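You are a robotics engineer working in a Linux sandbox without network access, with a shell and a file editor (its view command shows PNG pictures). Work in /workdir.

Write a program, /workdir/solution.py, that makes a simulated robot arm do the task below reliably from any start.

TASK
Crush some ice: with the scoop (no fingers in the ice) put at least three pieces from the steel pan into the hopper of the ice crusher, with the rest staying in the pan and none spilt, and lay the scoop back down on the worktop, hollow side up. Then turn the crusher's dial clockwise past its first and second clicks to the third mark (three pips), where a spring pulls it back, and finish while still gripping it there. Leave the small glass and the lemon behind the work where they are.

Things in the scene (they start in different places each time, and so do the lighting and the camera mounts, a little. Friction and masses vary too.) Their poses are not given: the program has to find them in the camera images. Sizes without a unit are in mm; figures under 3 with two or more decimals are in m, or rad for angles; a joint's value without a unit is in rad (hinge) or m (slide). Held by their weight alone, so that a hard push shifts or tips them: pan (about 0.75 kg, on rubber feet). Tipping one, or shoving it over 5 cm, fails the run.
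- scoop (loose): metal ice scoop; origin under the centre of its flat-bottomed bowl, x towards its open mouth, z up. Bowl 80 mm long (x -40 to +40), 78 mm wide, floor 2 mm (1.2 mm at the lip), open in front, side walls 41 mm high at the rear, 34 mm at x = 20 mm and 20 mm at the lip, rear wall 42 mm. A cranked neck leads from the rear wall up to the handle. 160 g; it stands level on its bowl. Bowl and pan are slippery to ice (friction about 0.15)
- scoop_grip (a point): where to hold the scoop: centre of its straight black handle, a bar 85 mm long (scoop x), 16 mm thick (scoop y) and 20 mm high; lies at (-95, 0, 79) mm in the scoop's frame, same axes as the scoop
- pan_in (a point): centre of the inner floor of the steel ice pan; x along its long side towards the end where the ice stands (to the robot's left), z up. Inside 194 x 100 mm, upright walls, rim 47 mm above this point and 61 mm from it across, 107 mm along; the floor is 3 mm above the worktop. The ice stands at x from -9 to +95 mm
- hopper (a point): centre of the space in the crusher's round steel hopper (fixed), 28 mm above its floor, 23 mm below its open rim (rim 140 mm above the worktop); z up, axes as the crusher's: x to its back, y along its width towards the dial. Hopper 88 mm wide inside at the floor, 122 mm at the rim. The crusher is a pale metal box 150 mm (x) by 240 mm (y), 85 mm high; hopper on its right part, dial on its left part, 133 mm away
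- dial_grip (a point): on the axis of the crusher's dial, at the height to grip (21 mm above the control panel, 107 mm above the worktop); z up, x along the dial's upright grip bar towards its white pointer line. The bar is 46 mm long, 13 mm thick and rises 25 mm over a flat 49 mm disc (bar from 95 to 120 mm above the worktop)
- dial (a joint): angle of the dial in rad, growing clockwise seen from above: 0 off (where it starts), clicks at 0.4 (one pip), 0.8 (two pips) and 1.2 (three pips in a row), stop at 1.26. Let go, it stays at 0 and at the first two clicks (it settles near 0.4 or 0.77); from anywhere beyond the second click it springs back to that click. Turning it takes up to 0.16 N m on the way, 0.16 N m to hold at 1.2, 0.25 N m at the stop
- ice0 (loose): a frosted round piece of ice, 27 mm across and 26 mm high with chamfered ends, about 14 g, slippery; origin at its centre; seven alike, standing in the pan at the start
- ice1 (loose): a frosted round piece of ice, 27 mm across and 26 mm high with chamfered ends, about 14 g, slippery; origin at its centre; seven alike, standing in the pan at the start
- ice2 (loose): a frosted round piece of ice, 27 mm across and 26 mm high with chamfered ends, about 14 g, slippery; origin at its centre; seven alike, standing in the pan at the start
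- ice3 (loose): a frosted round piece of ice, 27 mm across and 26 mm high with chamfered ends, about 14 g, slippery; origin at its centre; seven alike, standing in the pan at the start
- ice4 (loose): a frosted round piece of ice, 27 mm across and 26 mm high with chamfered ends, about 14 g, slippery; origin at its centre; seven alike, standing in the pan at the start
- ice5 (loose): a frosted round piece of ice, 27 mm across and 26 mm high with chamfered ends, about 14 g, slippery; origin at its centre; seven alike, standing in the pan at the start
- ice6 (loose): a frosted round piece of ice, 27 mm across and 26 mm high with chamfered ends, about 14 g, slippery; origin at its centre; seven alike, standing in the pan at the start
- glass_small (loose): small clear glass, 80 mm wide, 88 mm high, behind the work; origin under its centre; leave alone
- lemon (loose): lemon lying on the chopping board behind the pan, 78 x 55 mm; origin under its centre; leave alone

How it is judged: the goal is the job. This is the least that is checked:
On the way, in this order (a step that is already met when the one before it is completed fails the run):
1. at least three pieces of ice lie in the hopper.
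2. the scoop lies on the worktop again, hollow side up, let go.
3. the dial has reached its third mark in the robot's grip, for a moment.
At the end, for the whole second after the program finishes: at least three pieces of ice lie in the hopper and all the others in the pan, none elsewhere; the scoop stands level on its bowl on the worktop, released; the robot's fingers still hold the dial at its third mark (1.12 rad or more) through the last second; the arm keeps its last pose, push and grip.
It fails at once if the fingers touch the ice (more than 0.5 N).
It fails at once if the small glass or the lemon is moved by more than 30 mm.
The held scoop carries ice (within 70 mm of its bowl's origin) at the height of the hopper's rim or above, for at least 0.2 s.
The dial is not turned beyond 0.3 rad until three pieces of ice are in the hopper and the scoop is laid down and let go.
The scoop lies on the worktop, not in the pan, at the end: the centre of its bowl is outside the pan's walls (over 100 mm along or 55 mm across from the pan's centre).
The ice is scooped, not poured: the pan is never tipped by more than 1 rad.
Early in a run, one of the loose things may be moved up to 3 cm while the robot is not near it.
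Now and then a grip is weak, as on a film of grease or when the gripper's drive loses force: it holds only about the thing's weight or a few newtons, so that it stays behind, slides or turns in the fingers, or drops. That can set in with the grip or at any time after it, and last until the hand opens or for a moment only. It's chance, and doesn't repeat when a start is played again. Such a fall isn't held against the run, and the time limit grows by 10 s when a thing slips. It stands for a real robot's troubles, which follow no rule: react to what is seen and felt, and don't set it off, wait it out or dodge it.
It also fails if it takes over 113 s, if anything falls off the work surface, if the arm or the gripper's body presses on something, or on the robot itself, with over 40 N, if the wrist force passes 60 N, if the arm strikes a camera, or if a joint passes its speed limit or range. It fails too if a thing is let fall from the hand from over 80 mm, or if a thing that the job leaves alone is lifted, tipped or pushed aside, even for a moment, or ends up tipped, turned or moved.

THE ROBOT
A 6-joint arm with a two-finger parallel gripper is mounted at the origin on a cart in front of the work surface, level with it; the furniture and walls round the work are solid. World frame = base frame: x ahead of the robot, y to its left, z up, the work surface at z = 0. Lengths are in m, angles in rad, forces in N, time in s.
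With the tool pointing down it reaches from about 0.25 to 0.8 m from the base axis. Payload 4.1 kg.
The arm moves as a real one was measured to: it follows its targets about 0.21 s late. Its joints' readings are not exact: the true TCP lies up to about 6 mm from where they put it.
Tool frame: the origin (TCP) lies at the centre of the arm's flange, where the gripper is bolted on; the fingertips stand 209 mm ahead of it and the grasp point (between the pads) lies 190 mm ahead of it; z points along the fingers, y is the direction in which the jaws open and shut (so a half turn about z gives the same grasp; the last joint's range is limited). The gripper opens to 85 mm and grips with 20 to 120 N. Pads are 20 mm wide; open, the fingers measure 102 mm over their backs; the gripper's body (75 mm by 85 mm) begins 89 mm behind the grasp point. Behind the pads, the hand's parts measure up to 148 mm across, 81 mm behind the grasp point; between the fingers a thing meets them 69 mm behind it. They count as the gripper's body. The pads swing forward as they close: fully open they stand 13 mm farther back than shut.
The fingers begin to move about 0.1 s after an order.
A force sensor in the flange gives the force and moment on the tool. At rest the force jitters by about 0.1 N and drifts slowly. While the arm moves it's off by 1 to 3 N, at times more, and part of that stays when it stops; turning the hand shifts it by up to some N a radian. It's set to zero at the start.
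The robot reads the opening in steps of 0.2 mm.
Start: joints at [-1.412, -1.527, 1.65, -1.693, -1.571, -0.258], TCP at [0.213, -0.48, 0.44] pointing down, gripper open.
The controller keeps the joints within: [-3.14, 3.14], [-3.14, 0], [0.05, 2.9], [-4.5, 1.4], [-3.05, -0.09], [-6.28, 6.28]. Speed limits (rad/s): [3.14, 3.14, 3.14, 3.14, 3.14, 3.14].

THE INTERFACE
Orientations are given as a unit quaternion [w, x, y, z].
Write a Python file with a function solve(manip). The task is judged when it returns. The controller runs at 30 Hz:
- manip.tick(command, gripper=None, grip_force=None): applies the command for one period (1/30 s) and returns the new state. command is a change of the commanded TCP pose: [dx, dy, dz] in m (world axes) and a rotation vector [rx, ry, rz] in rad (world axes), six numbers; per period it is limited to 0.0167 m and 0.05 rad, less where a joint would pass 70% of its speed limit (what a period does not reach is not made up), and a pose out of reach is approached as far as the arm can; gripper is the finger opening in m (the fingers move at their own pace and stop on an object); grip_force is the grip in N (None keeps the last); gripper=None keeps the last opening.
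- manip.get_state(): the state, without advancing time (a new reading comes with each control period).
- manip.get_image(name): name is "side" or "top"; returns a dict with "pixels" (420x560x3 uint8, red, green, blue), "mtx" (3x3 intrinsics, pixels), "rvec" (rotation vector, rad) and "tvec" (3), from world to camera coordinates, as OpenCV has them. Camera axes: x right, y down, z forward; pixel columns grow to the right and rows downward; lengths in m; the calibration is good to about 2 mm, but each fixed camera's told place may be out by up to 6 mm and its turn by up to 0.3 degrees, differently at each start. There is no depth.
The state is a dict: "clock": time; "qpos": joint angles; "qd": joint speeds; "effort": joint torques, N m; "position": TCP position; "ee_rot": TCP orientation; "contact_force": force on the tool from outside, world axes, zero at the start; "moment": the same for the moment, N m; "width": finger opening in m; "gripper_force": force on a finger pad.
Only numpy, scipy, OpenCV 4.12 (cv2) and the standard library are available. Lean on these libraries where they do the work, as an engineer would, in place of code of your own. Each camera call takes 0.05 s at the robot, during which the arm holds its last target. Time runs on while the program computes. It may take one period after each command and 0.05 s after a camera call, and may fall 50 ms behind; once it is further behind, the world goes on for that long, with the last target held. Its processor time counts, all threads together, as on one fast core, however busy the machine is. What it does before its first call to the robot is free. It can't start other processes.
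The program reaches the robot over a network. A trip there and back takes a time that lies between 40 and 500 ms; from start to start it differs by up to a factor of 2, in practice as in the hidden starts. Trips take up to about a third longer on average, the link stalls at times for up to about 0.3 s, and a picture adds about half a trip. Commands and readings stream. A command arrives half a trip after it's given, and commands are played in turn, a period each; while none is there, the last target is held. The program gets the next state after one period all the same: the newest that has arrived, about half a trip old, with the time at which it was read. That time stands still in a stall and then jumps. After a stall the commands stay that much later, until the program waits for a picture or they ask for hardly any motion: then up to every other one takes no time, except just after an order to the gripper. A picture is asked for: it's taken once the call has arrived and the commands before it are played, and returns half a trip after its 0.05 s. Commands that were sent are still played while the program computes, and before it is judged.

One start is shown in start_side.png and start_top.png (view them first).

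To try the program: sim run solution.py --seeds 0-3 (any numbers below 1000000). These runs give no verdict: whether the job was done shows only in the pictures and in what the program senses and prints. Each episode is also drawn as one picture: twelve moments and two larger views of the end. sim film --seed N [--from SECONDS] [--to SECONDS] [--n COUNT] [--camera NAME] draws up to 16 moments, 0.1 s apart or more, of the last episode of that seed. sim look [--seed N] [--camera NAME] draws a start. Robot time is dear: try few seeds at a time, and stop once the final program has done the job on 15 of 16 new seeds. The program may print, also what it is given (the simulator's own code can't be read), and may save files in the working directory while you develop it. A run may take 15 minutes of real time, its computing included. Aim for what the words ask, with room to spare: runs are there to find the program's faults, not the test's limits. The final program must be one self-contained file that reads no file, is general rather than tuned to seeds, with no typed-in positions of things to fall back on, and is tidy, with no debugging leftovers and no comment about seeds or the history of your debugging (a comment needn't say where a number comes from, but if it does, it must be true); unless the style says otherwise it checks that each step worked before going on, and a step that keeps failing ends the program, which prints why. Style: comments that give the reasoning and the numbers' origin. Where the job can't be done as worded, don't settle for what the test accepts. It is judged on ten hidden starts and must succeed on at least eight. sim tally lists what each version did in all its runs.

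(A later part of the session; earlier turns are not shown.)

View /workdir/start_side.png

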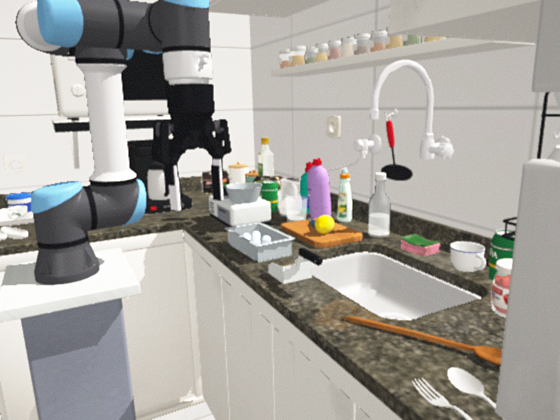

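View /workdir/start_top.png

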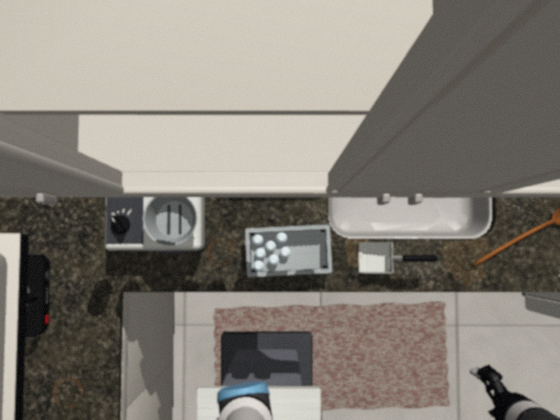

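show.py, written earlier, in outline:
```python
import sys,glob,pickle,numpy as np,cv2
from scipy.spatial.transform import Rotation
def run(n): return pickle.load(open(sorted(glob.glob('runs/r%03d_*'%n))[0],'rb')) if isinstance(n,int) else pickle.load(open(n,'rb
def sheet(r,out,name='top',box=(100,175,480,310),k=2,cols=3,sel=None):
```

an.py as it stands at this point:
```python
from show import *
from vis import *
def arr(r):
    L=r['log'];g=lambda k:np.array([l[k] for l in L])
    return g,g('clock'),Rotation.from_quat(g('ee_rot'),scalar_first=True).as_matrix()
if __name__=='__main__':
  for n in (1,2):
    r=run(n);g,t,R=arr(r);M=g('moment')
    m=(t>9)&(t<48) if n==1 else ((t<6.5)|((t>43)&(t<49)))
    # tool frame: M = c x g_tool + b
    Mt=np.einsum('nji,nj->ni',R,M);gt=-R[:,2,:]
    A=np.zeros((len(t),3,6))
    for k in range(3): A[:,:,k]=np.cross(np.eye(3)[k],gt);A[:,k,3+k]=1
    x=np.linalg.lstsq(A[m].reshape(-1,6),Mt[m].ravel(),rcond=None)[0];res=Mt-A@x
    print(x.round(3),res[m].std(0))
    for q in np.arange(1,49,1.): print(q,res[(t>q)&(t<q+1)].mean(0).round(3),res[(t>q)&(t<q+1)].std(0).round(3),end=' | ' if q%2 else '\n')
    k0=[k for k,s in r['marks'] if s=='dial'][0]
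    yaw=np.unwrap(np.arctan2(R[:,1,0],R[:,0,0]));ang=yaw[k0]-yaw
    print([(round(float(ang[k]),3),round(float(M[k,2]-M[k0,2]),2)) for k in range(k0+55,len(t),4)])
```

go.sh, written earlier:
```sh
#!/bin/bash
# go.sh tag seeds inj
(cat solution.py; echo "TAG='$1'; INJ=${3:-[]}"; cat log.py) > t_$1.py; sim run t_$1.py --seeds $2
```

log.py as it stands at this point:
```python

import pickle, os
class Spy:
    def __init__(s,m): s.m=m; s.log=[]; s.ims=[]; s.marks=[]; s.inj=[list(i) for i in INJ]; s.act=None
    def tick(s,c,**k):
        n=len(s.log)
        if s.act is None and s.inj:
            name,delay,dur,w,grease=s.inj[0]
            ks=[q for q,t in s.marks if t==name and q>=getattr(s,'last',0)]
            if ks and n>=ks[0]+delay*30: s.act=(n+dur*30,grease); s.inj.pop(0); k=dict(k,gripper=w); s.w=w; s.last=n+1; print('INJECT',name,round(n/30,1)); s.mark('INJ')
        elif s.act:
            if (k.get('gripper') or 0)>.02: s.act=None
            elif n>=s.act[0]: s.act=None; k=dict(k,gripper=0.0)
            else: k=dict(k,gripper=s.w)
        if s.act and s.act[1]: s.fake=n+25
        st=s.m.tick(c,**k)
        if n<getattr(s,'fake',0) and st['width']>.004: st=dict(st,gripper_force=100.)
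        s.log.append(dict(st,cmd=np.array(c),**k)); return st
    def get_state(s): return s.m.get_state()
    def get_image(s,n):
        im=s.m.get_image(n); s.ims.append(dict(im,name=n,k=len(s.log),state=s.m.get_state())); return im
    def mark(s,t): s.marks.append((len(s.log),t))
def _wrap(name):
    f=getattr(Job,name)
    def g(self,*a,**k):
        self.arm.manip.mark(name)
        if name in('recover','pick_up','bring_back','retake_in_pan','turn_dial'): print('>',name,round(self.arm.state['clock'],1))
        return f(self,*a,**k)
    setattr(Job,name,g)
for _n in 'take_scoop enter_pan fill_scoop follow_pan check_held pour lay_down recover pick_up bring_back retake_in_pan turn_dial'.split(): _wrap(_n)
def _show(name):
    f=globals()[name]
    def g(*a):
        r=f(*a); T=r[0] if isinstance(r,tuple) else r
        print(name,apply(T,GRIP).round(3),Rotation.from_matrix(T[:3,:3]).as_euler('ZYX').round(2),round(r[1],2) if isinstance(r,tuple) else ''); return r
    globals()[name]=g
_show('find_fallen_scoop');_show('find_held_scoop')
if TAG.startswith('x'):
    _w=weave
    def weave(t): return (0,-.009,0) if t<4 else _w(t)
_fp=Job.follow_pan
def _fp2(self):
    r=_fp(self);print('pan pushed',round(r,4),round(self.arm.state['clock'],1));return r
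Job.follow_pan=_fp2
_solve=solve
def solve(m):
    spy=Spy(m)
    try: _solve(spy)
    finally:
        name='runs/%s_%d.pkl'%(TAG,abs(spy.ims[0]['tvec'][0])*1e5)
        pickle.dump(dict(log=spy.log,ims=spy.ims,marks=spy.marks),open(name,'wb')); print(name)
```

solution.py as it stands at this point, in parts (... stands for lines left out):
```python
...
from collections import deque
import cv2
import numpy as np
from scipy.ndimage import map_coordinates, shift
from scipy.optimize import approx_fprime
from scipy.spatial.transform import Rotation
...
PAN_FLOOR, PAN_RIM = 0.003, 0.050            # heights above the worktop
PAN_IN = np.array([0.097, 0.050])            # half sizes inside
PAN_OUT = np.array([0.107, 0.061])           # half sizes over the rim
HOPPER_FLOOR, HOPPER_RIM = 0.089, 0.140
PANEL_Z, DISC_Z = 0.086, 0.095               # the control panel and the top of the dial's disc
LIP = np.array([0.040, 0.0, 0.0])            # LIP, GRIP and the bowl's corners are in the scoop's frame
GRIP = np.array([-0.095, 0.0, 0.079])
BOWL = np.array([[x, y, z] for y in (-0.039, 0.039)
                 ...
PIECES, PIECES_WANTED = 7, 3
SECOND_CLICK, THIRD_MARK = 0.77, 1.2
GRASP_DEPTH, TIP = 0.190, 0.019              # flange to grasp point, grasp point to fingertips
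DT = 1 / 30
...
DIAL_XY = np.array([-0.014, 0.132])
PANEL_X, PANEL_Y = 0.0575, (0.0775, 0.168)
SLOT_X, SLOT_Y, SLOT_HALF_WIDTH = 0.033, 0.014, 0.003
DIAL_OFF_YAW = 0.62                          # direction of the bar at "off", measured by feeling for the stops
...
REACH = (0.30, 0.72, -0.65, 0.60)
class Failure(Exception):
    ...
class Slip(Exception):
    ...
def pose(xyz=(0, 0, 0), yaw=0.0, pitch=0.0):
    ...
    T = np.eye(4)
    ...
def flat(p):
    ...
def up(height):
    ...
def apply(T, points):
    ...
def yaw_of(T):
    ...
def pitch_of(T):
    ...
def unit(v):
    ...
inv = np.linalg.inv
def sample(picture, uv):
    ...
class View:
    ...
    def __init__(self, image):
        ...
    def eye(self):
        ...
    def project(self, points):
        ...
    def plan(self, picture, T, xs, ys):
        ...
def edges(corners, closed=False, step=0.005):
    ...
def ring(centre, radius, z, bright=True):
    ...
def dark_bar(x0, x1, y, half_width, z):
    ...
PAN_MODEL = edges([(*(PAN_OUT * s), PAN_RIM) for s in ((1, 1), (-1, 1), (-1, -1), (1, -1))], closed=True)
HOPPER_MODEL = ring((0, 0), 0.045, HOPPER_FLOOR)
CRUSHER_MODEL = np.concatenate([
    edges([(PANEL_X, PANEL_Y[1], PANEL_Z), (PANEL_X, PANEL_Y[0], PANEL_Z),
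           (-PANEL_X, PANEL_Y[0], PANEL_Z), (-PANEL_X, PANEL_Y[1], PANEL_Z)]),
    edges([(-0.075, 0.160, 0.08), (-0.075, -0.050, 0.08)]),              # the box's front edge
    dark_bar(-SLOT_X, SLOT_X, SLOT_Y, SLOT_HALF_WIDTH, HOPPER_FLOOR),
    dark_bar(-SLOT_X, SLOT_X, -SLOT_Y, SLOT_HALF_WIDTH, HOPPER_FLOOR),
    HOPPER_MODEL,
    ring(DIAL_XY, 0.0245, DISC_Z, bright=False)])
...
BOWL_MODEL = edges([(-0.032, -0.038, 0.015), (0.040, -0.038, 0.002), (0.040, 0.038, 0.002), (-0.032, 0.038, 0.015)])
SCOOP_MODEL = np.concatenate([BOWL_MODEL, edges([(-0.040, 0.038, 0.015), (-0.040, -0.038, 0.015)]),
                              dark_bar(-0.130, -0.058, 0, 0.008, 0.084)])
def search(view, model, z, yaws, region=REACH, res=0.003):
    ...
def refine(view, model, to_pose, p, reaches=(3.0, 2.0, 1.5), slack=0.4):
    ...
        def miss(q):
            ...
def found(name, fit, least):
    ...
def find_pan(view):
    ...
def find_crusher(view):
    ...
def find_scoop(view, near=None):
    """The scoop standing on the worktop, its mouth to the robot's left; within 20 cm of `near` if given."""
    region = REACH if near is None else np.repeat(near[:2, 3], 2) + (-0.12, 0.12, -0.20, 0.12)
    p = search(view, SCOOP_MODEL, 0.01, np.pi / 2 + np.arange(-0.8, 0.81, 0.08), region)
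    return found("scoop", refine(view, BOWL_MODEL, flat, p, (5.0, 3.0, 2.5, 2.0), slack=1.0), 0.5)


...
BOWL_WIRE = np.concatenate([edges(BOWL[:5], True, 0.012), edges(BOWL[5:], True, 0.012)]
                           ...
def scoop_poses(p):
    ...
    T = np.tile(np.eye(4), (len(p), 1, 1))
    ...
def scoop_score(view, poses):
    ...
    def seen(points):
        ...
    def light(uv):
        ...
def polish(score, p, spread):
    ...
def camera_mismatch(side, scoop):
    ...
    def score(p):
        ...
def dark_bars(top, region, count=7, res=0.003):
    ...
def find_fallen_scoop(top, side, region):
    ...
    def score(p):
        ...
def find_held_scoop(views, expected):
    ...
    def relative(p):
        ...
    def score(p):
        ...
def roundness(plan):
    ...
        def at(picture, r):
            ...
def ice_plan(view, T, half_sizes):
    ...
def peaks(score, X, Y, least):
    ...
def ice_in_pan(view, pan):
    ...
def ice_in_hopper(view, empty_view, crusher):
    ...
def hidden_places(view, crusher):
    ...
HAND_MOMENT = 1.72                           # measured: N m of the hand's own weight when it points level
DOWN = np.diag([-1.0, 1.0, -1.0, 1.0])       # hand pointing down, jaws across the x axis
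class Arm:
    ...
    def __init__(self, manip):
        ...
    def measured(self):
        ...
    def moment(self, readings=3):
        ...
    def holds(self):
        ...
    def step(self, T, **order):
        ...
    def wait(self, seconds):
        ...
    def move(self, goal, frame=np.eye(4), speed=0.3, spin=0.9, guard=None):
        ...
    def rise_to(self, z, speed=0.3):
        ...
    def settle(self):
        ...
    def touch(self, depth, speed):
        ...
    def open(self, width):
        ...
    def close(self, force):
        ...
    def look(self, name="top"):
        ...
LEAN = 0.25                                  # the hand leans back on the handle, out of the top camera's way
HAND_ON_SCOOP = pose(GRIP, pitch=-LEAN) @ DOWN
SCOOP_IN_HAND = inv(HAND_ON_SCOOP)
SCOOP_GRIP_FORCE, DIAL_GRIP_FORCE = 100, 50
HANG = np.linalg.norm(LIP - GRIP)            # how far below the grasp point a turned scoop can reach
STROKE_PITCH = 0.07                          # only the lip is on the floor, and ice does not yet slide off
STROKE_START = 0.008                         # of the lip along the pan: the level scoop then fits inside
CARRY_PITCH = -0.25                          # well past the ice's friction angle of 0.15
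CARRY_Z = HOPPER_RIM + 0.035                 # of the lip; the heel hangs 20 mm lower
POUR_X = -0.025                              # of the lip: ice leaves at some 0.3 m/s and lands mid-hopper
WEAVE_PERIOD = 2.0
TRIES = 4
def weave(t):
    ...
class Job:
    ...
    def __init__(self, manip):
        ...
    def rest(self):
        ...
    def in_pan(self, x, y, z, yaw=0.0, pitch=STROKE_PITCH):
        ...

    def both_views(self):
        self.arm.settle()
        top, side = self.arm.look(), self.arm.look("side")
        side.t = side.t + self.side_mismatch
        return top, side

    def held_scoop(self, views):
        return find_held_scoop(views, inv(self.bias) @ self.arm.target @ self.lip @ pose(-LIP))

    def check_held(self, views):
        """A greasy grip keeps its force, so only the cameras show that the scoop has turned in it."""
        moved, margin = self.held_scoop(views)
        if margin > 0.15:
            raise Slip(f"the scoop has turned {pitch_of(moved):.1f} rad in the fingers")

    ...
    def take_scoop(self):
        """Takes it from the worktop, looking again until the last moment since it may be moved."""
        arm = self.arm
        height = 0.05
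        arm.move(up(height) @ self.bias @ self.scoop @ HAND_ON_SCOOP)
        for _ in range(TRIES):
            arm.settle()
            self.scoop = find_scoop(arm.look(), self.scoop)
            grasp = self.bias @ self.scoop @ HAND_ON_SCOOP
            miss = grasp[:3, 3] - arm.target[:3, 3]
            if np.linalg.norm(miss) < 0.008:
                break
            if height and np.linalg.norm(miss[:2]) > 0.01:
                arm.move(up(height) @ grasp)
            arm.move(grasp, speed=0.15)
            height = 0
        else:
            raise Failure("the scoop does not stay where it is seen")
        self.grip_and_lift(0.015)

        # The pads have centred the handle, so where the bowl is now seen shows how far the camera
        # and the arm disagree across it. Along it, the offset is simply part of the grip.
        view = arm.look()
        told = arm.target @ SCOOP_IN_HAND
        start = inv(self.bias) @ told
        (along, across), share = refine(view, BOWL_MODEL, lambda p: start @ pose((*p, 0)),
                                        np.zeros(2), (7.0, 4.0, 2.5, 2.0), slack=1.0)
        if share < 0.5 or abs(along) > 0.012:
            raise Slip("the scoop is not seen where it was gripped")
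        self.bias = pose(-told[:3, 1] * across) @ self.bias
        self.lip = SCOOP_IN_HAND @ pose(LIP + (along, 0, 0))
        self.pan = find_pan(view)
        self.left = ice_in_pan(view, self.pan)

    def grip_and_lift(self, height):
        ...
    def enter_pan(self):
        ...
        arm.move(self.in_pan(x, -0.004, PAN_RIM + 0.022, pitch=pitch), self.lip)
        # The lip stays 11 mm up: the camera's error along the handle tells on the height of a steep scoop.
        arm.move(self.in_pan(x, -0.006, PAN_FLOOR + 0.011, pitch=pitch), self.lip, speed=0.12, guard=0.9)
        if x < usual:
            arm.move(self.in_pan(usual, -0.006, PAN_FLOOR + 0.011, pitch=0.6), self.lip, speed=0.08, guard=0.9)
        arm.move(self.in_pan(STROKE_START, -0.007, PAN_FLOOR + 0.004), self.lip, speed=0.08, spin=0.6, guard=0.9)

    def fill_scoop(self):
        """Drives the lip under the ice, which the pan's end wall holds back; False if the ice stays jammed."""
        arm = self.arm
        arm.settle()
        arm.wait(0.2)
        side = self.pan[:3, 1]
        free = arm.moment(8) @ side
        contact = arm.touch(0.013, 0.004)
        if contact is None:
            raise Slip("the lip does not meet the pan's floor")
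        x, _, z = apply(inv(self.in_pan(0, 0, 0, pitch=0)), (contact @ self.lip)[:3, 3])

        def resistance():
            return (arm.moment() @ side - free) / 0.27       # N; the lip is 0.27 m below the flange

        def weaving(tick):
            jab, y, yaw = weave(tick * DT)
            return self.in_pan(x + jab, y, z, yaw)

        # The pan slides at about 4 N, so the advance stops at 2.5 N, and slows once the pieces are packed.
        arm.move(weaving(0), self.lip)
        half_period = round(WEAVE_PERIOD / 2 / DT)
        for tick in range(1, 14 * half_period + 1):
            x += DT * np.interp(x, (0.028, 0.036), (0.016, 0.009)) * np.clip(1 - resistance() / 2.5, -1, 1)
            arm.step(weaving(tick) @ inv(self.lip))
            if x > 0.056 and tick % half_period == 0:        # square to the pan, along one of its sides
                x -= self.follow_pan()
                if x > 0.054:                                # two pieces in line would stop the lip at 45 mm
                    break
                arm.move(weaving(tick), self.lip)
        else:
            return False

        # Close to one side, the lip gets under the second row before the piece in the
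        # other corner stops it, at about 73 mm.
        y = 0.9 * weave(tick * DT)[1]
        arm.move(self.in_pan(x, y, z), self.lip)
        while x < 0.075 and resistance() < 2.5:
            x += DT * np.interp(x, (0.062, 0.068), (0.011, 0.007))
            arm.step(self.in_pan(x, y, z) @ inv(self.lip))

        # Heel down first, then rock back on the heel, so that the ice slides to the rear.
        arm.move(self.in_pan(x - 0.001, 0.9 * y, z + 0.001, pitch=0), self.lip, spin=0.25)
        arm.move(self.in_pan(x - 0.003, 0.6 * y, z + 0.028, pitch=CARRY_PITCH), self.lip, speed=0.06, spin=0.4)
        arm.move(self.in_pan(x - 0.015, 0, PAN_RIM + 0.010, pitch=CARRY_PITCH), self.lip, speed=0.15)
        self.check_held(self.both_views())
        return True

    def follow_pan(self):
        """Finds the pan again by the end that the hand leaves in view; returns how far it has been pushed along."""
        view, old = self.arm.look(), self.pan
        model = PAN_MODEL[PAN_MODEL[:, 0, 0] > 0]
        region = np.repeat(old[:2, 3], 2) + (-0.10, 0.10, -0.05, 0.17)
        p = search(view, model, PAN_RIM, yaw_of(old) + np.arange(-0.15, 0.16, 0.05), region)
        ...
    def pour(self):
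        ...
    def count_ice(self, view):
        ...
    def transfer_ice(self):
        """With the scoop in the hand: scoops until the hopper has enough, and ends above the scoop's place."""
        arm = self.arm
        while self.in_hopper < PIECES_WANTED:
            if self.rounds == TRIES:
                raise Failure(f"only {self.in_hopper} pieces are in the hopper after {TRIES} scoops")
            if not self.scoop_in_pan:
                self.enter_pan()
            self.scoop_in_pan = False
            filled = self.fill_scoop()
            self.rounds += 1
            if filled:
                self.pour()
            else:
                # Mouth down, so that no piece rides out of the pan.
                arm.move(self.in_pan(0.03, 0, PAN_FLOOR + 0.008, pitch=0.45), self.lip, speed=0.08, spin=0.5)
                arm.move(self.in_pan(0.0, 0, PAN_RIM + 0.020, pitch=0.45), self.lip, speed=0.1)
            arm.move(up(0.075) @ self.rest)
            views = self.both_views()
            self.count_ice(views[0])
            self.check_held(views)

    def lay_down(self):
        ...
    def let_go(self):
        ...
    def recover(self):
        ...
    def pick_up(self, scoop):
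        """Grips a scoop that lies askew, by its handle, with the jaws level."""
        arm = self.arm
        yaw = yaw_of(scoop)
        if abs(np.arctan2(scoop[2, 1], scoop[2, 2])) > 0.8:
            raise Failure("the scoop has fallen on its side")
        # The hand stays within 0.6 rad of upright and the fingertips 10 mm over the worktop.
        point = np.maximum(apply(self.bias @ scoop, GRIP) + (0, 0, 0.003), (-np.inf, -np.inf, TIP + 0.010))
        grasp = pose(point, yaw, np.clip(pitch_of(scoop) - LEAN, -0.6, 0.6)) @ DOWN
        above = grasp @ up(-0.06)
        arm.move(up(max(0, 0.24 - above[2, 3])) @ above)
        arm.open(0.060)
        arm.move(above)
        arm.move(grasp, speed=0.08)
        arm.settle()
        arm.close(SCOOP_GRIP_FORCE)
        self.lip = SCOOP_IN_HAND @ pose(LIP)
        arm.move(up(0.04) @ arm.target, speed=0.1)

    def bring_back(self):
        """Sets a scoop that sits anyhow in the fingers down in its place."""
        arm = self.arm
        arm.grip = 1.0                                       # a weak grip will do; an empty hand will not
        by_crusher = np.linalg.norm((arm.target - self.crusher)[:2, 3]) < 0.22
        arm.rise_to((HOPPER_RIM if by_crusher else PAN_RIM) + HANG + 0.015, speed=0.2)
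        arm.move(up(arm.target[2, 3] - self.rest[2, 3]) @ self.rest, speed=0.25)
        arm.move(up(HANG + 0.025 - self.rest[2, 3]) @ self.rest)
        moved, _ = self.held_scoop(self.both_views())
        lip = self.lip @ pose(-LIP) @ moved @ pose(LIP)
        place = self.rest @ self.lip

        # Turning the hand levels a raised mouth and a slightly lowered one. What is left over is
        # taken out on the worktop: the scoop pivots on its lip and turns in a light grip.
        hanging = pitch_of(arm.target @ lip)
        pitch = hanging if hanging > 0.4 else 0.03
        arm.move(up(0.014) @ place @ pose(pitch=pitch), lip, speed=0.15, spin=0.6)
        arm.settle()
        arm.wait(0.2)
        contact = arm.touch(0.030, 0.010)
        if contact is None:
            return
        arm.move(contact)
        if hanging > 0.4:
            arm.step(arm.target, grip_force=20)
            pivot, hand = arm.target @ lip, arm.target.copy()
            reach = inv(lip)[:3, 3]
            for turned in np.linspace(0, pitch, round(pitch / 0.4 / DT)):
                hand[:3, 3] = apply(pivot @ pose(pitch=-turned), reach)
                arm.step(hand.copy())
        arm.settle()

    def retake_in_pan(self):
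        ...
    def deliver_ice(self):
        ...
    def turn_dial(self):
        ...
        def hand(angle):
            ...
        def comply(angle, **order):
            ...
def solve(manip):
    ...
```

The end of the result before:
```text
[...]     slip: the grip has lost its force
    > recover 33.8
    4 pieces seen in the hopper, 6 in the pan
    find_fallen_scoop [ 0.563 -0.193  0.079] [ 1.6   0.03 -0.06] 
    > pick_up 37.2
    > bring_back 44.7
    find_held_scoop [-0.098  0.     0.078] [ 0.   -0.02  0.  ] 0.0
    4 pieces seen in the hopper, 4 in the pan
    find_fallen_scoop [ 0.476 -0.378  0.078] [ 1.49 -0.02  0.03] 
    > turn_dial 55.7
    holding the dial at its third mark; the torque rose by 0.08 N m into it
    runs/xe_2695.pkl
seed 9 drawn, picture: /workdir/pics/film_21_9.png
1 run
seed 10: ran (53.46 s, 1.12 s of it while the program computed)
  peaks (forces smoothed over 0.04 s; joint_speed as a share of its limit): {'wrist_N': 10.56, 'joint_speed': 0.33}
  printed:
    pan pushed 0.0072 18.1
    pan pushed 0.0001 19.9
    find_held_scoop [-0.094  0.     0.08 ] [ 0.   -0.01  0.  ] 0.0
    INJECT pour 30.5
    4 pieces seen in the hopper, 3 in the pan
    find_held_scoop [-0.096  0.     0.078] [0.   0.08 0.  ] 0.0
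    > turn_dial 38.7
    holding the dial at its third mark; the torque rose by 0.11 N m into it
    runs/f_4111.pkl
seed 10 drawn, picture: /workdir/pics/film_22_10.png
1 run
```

```bash
cd /workdir; python3 -c "
from show import *
sheet(run('runs/xe_2695.pkl'),'/tmp/a.png',box=(140,180,490,300),k=2,cols=3);sheet(run('runs/f_4111.pkl'),'/tmp/b.png',box=(140,180,490,300),k=2,cols=3)
cv2.imwrite('/tmp/a.png',np.vstack([cv2.imread('/tmp/a.png'),cv2.imread('/tmp/b.png')]));plot(run('runs/xe_2695.pkl'),'/tmp/b.png',12,57)"
```

View /tmp/a.png

View /tmp/b.png

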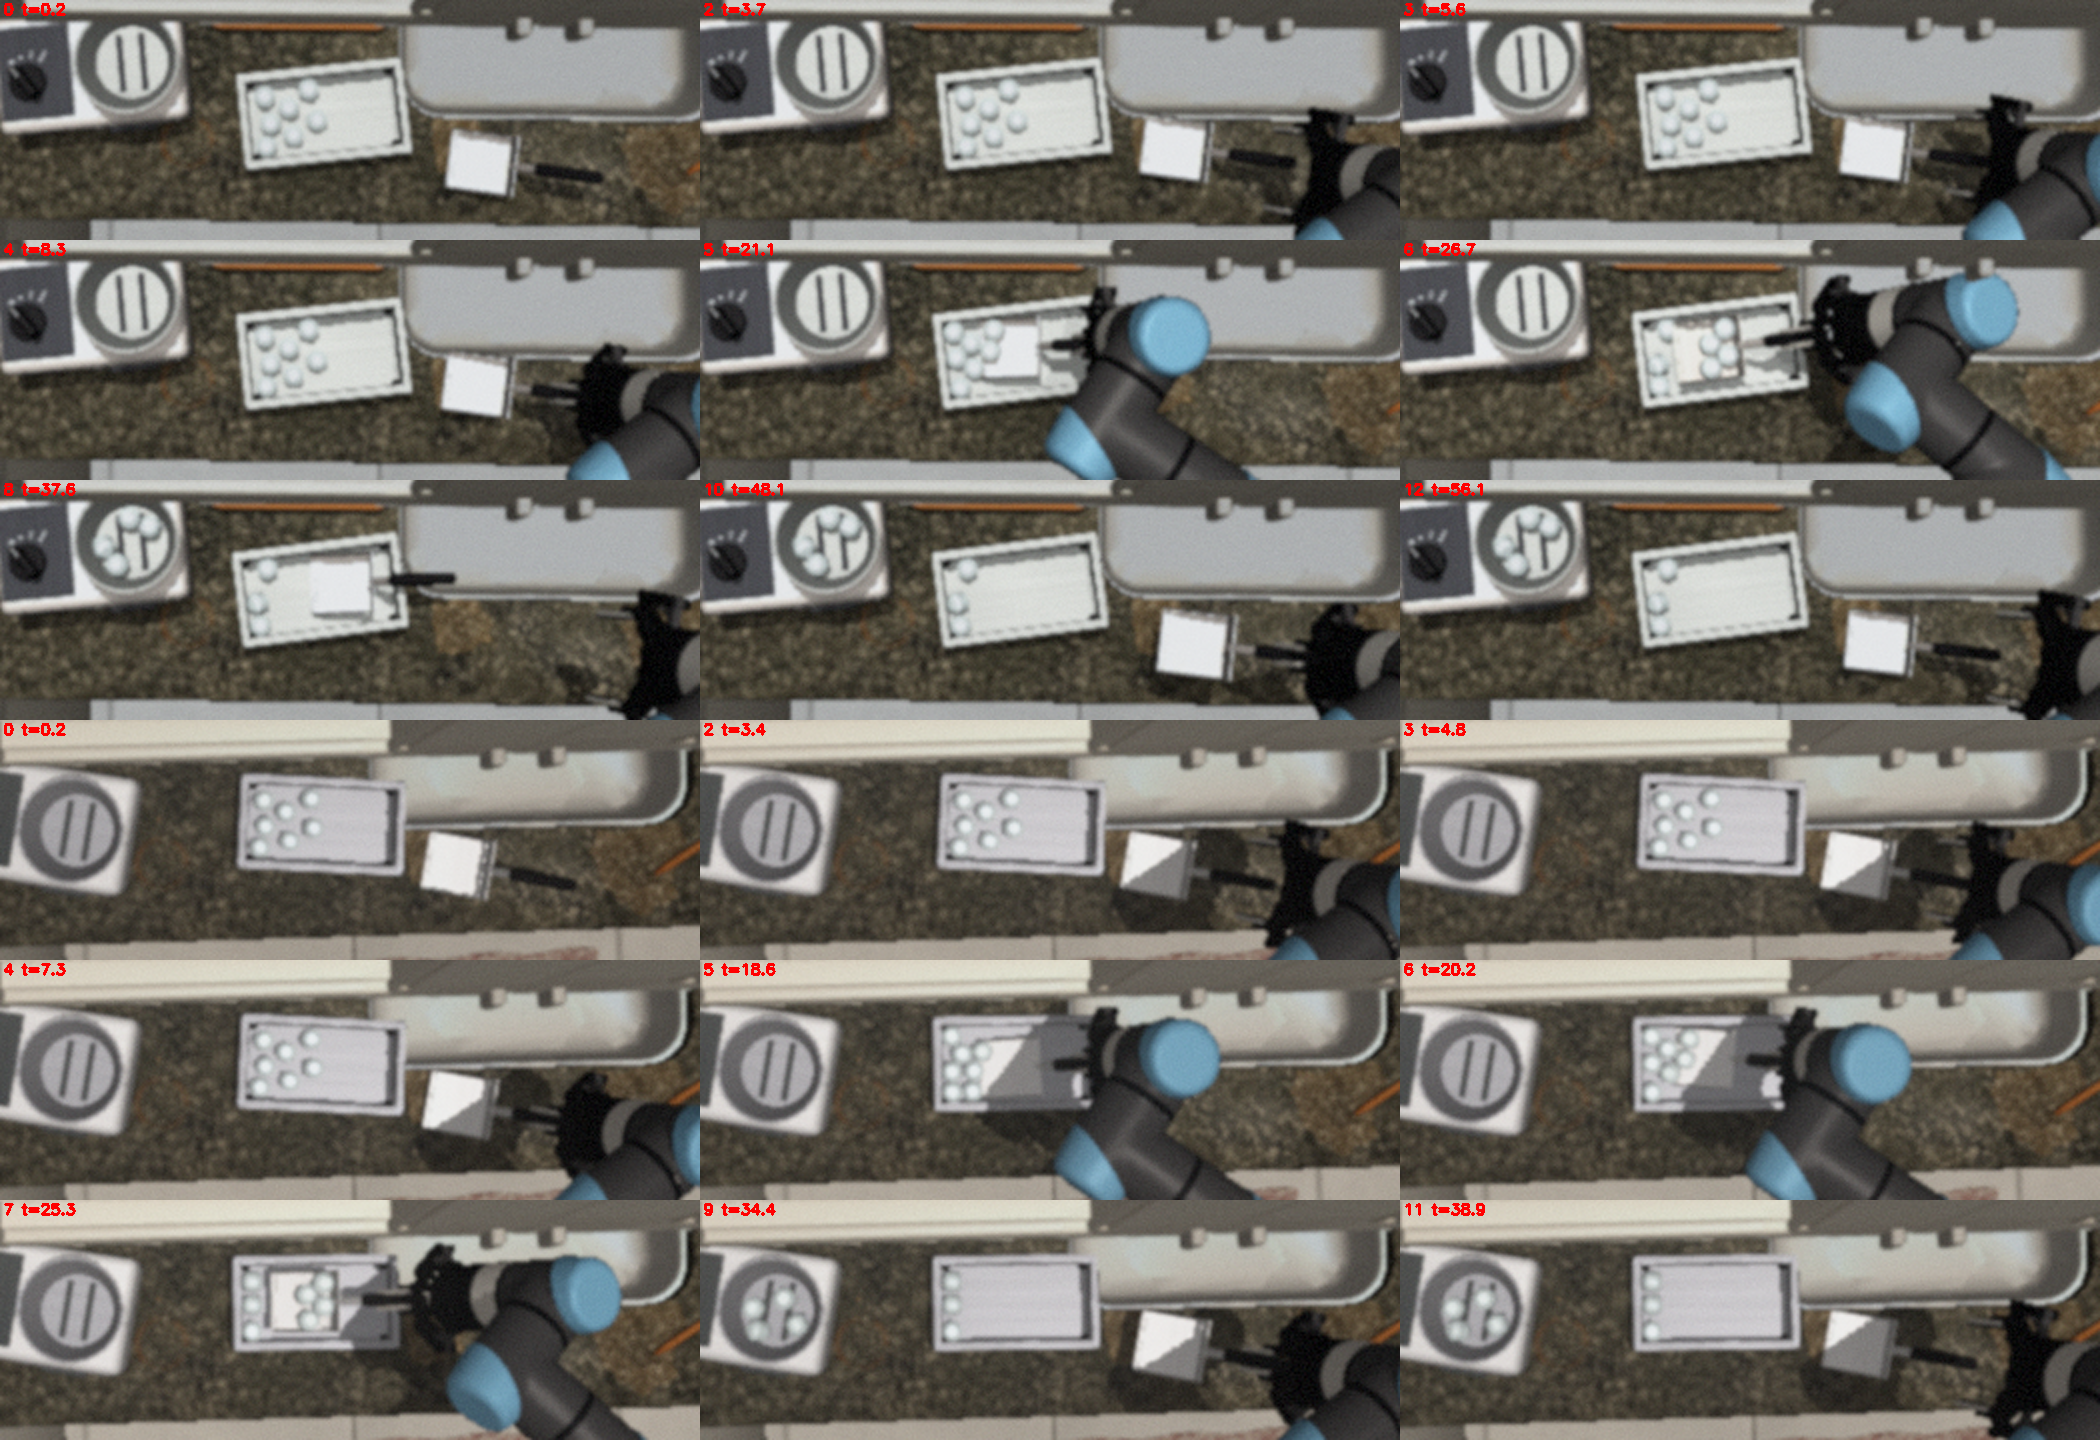

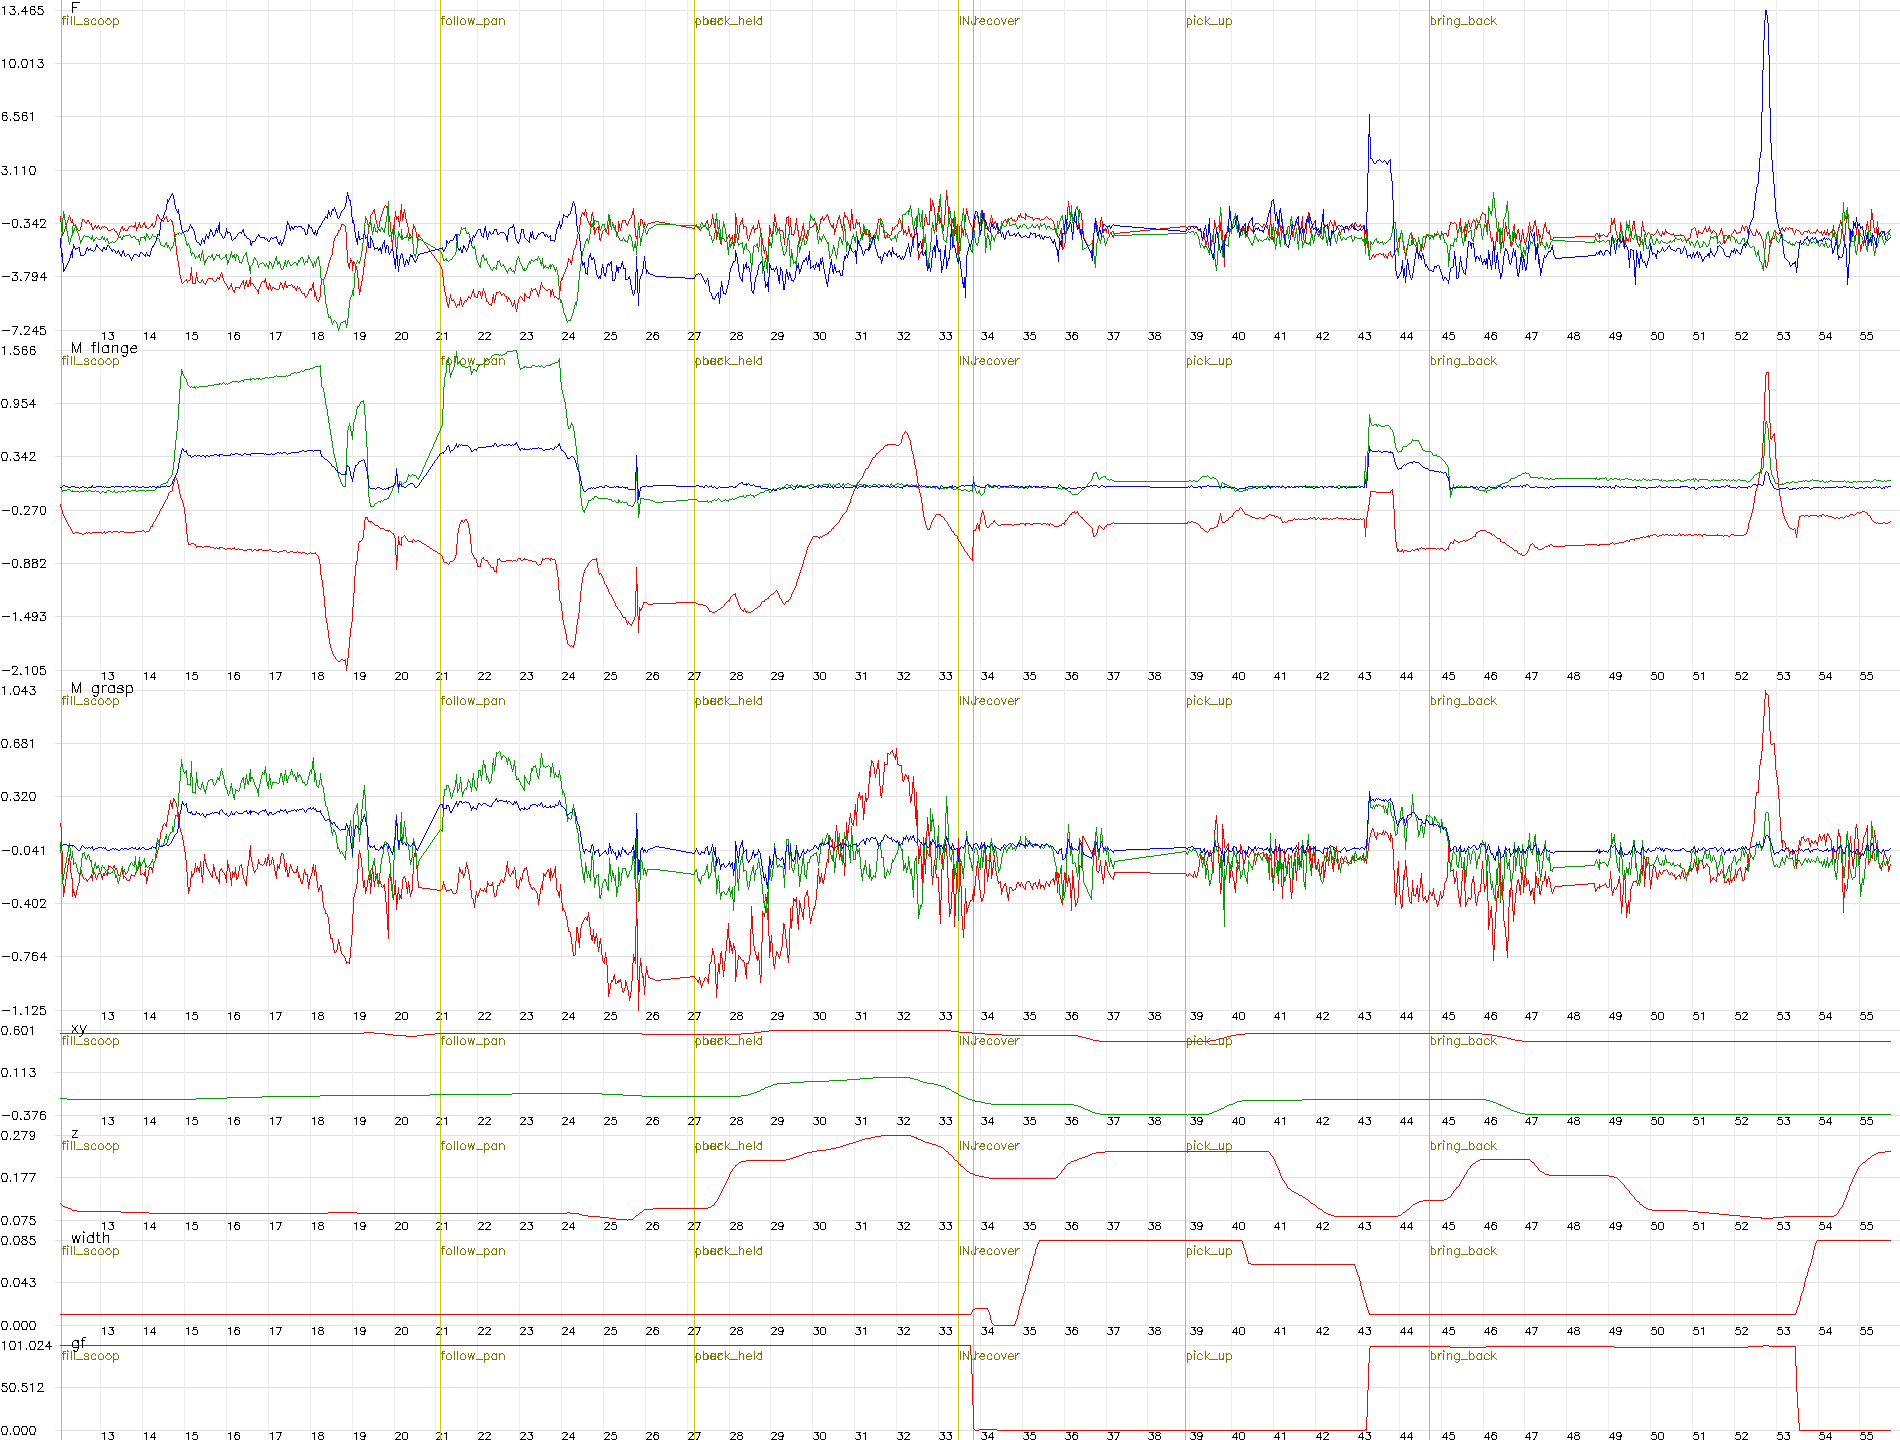

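```bash
cd /workdir; python3 - <<'E'
s=open('solution.py').read()
s=s.replace("arm.move(up(0.014) @ place","arm.move(up(0.011) @ place").replace("arm.touch(0.030, 0.010)","arm.touch(0.024, 0.006)")
open('solution.py','w').write(s)
E
./go.sh g 11 "[('pour',7.0,0.24,.0157,1)]"; ./go.sh h 12 "[('pour',4.6,0.5,.0162,0)]"
```

```text
seed 11: ran (62.88 s, 2.0 s of it while the program computed)
  peaks (forces smoothed over 0.04 s; joint_speed as a share of its limit): {'wrist_N': 8.99, 'joint_speed': 0.34}
  printed:
    pan pushed 0.0061 19.4
    pan pushed 0.0003 21.2
    find_held_scoop [-0.094  0.     0.08 ] [0.   0.05 0.  ] 0.0
    INJECT pour 30.5
    4 pieces seen in the hopper, 4 in the pan
    find_held_scoop [-0.096  0.     0.074] [0.   0.51 0.  ] 0.79
    slip: the scoop has turned 0.5 rad in the fingers
    > recover 34.8
    > bring_back 35.6
    find_held_scoop [-0.095  0.     0.074] [0.   0.51 0.  ] 0.95
    4 pieces seen in the hopper, 4 in the pan
    find_fallen_scoop [ 0.47  -0.423  0.08 ] [ 1.47 -0.03 -0.  ] 
    > turn_dial 46.6
    holding the dial at its third mark; the torque rose by 0.14 N m into it
    runs/g_4181.pkl
seed 11 drawn, picture: /workdir/pics/film_23_11.png
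1 run
seed 12: ran (63.23 s, 1.93 s of it while the program computed)
  peaks (forces smoothed over 0.04 s; joint_speed as a share of its limit): {'wrist_N': 12.94, 'joint_speed': 0.35}
  printed:
    pan pushed 0.0074 20.6
    pan pushed 0.0003 22.3
    find_held_scoop [-0.096  0.     0.08 ] [ 0.   -0.03  0.  ] 0.0
    INJECT pour 28.9
    slip: the grip has lost its force
    > recover 33.6
    > bring_back 34.6
    find_held_scoop [-0.091  0.     0.059] [ 0.   -0.05  0.  ] 0.0
    4 pieces seen in the hopper, 3 in the pan
    find_fallen_scoop [ 0.483 -0.374  0.081] [1.57 0.02 0.02] 
    > turn_dial 46.6
    holding the dial at its third mark; the torque rose by 0.09 N m into it
    runs/h_5817.pkl
seed 12 drawn, picture: /workdir/pics/film_24_12.png
1 run
```

```bash
cd /workdir; python3 - <<'E'
s=open('solution.py').read()
s=s.replace("        arm.move(up(0.04) @ arm.target, speed=0.1)\n","        arm.rise_to(max(point[2], GRIP[2]) + 0.04, speed=0.1)\n")
s=s.replace("slack=1.0), 0.5)","slack=1.0), 0.4)").replace("if share < 0.5 or abs(along)","if share < 0.4 or abs(along)")
s=s.replace('''            arm.settle()
            self.scoop = find_scoop(arm.look(), self.scoop)
''','''            self.see_scoop(self.scoop)
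''')
s=s.replace('''        arm.settle()
        self.scoop = find_scoop(arm.look(), self.place)
''','''        self.see_scoop(self.place)
''')
s=s.replace('''    def held_scoop(self, views):''','''    def see_scoop(self, near):
        self.arm.settle()
        try:
            self.scoop = find_scoop(self.arm.look(), near)
        except Failure:
            raise Slip("the scoop is not seen standing on the worktop") from None

    def held_scoop(self, views):''')
open('solution.py','w').write(s)
s=open('log.py').read()
s=s.replace("_solve=solve","""if TAG.startswith('s'):
    _e=Job.enter_pan
    def _e2(self): self.left=[(-.05,0)];_e(self)
    Job.enter_pan=_e2
_solve=solve""")
open('log.py','w').write(s)
E
./go.sh s 13; cat > lat.py <<'E'
from show import *; from an import arr; import glob,sys
for f in sorted(glob.glob('runs/[b-z]*_*')):
    r=run(f);m=dict((s,k) for k,s in r['marks'][::-1])
    if 'follow_pan' not in m: continue
    g,t,R=arr(r);M=g('moment');k0=m['fill_scoop'];k1=m['follow_pan'];k2=m['check_held']
    y=M[:,1]-M[k0+22:k0+28,1].mean()
    print(f,'weave',y[k0+30:k1].min().round(2),y[k0+30:k1].max().round(2),'mean',y[k0+30:k1].mean().round(2),'press',np.median(y[k1:k2-70]).round(2))
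E
python3 lat.py; python3 -c "
from show import *
plot(run(glob.glob('runs/s_*')[0]),'/tmp/b.png',6,42)"
```

View /tmp/b.png

```text
seed 13: ran (55.53 s, 1.12 s of it while the program computed)
  peaks (forces smoothed over 0.04 s; joint_speed as a share of its limit): {'wrist_N': 9.54, 'joint_speed': 0.35}
  printed:
    pan pushed 0.0007 20.9
    find_held_scoop [-0.104  0.     0.083] [0.   0.06 0.  ] 0.0
    4 pieces seen in the hopper, 3 in the pan
    find_held_scoop [-0.097  0.     0.079] [0.   0.01 0.  ] 0.0
    > turn_dial 40.3
    holding the dial at its third mark; the torque rose by 0.14 N m into it
    runs/s_1747.pkl
seed 13 drawn, picture: /workdir/pics/film_25_13.png
1 run
runs/b_5348.pkl weave -1.35 1.94 mean -0.03 press -0.03
runs/d_3139.pkl weave -0.67 1.18 mean 0.03 press 0.0
runs/f_4111.pkl weave -1.12 1.64 mean 0.11 press -0.02
runs/g_4181.pkl weave -1.11 1.61 mean 0.17 press 0.73
runs/h_5817.pkl weave -1.43 2.16 mean 0.13 press 0.04
runs/s_1747.pkl weave -0.19 1.36 mean 0.28 press 0.03
runs/xa_6193.pkl weave -0.24 1.23 mean 0.04 press 0.02
runs/xc_2658.pkl weave -0.19 1.39 mean 0.05 press -0.0
runs/xe_2695.pkl weave -0.17 1.45 mean 0.7 press 1.45
```

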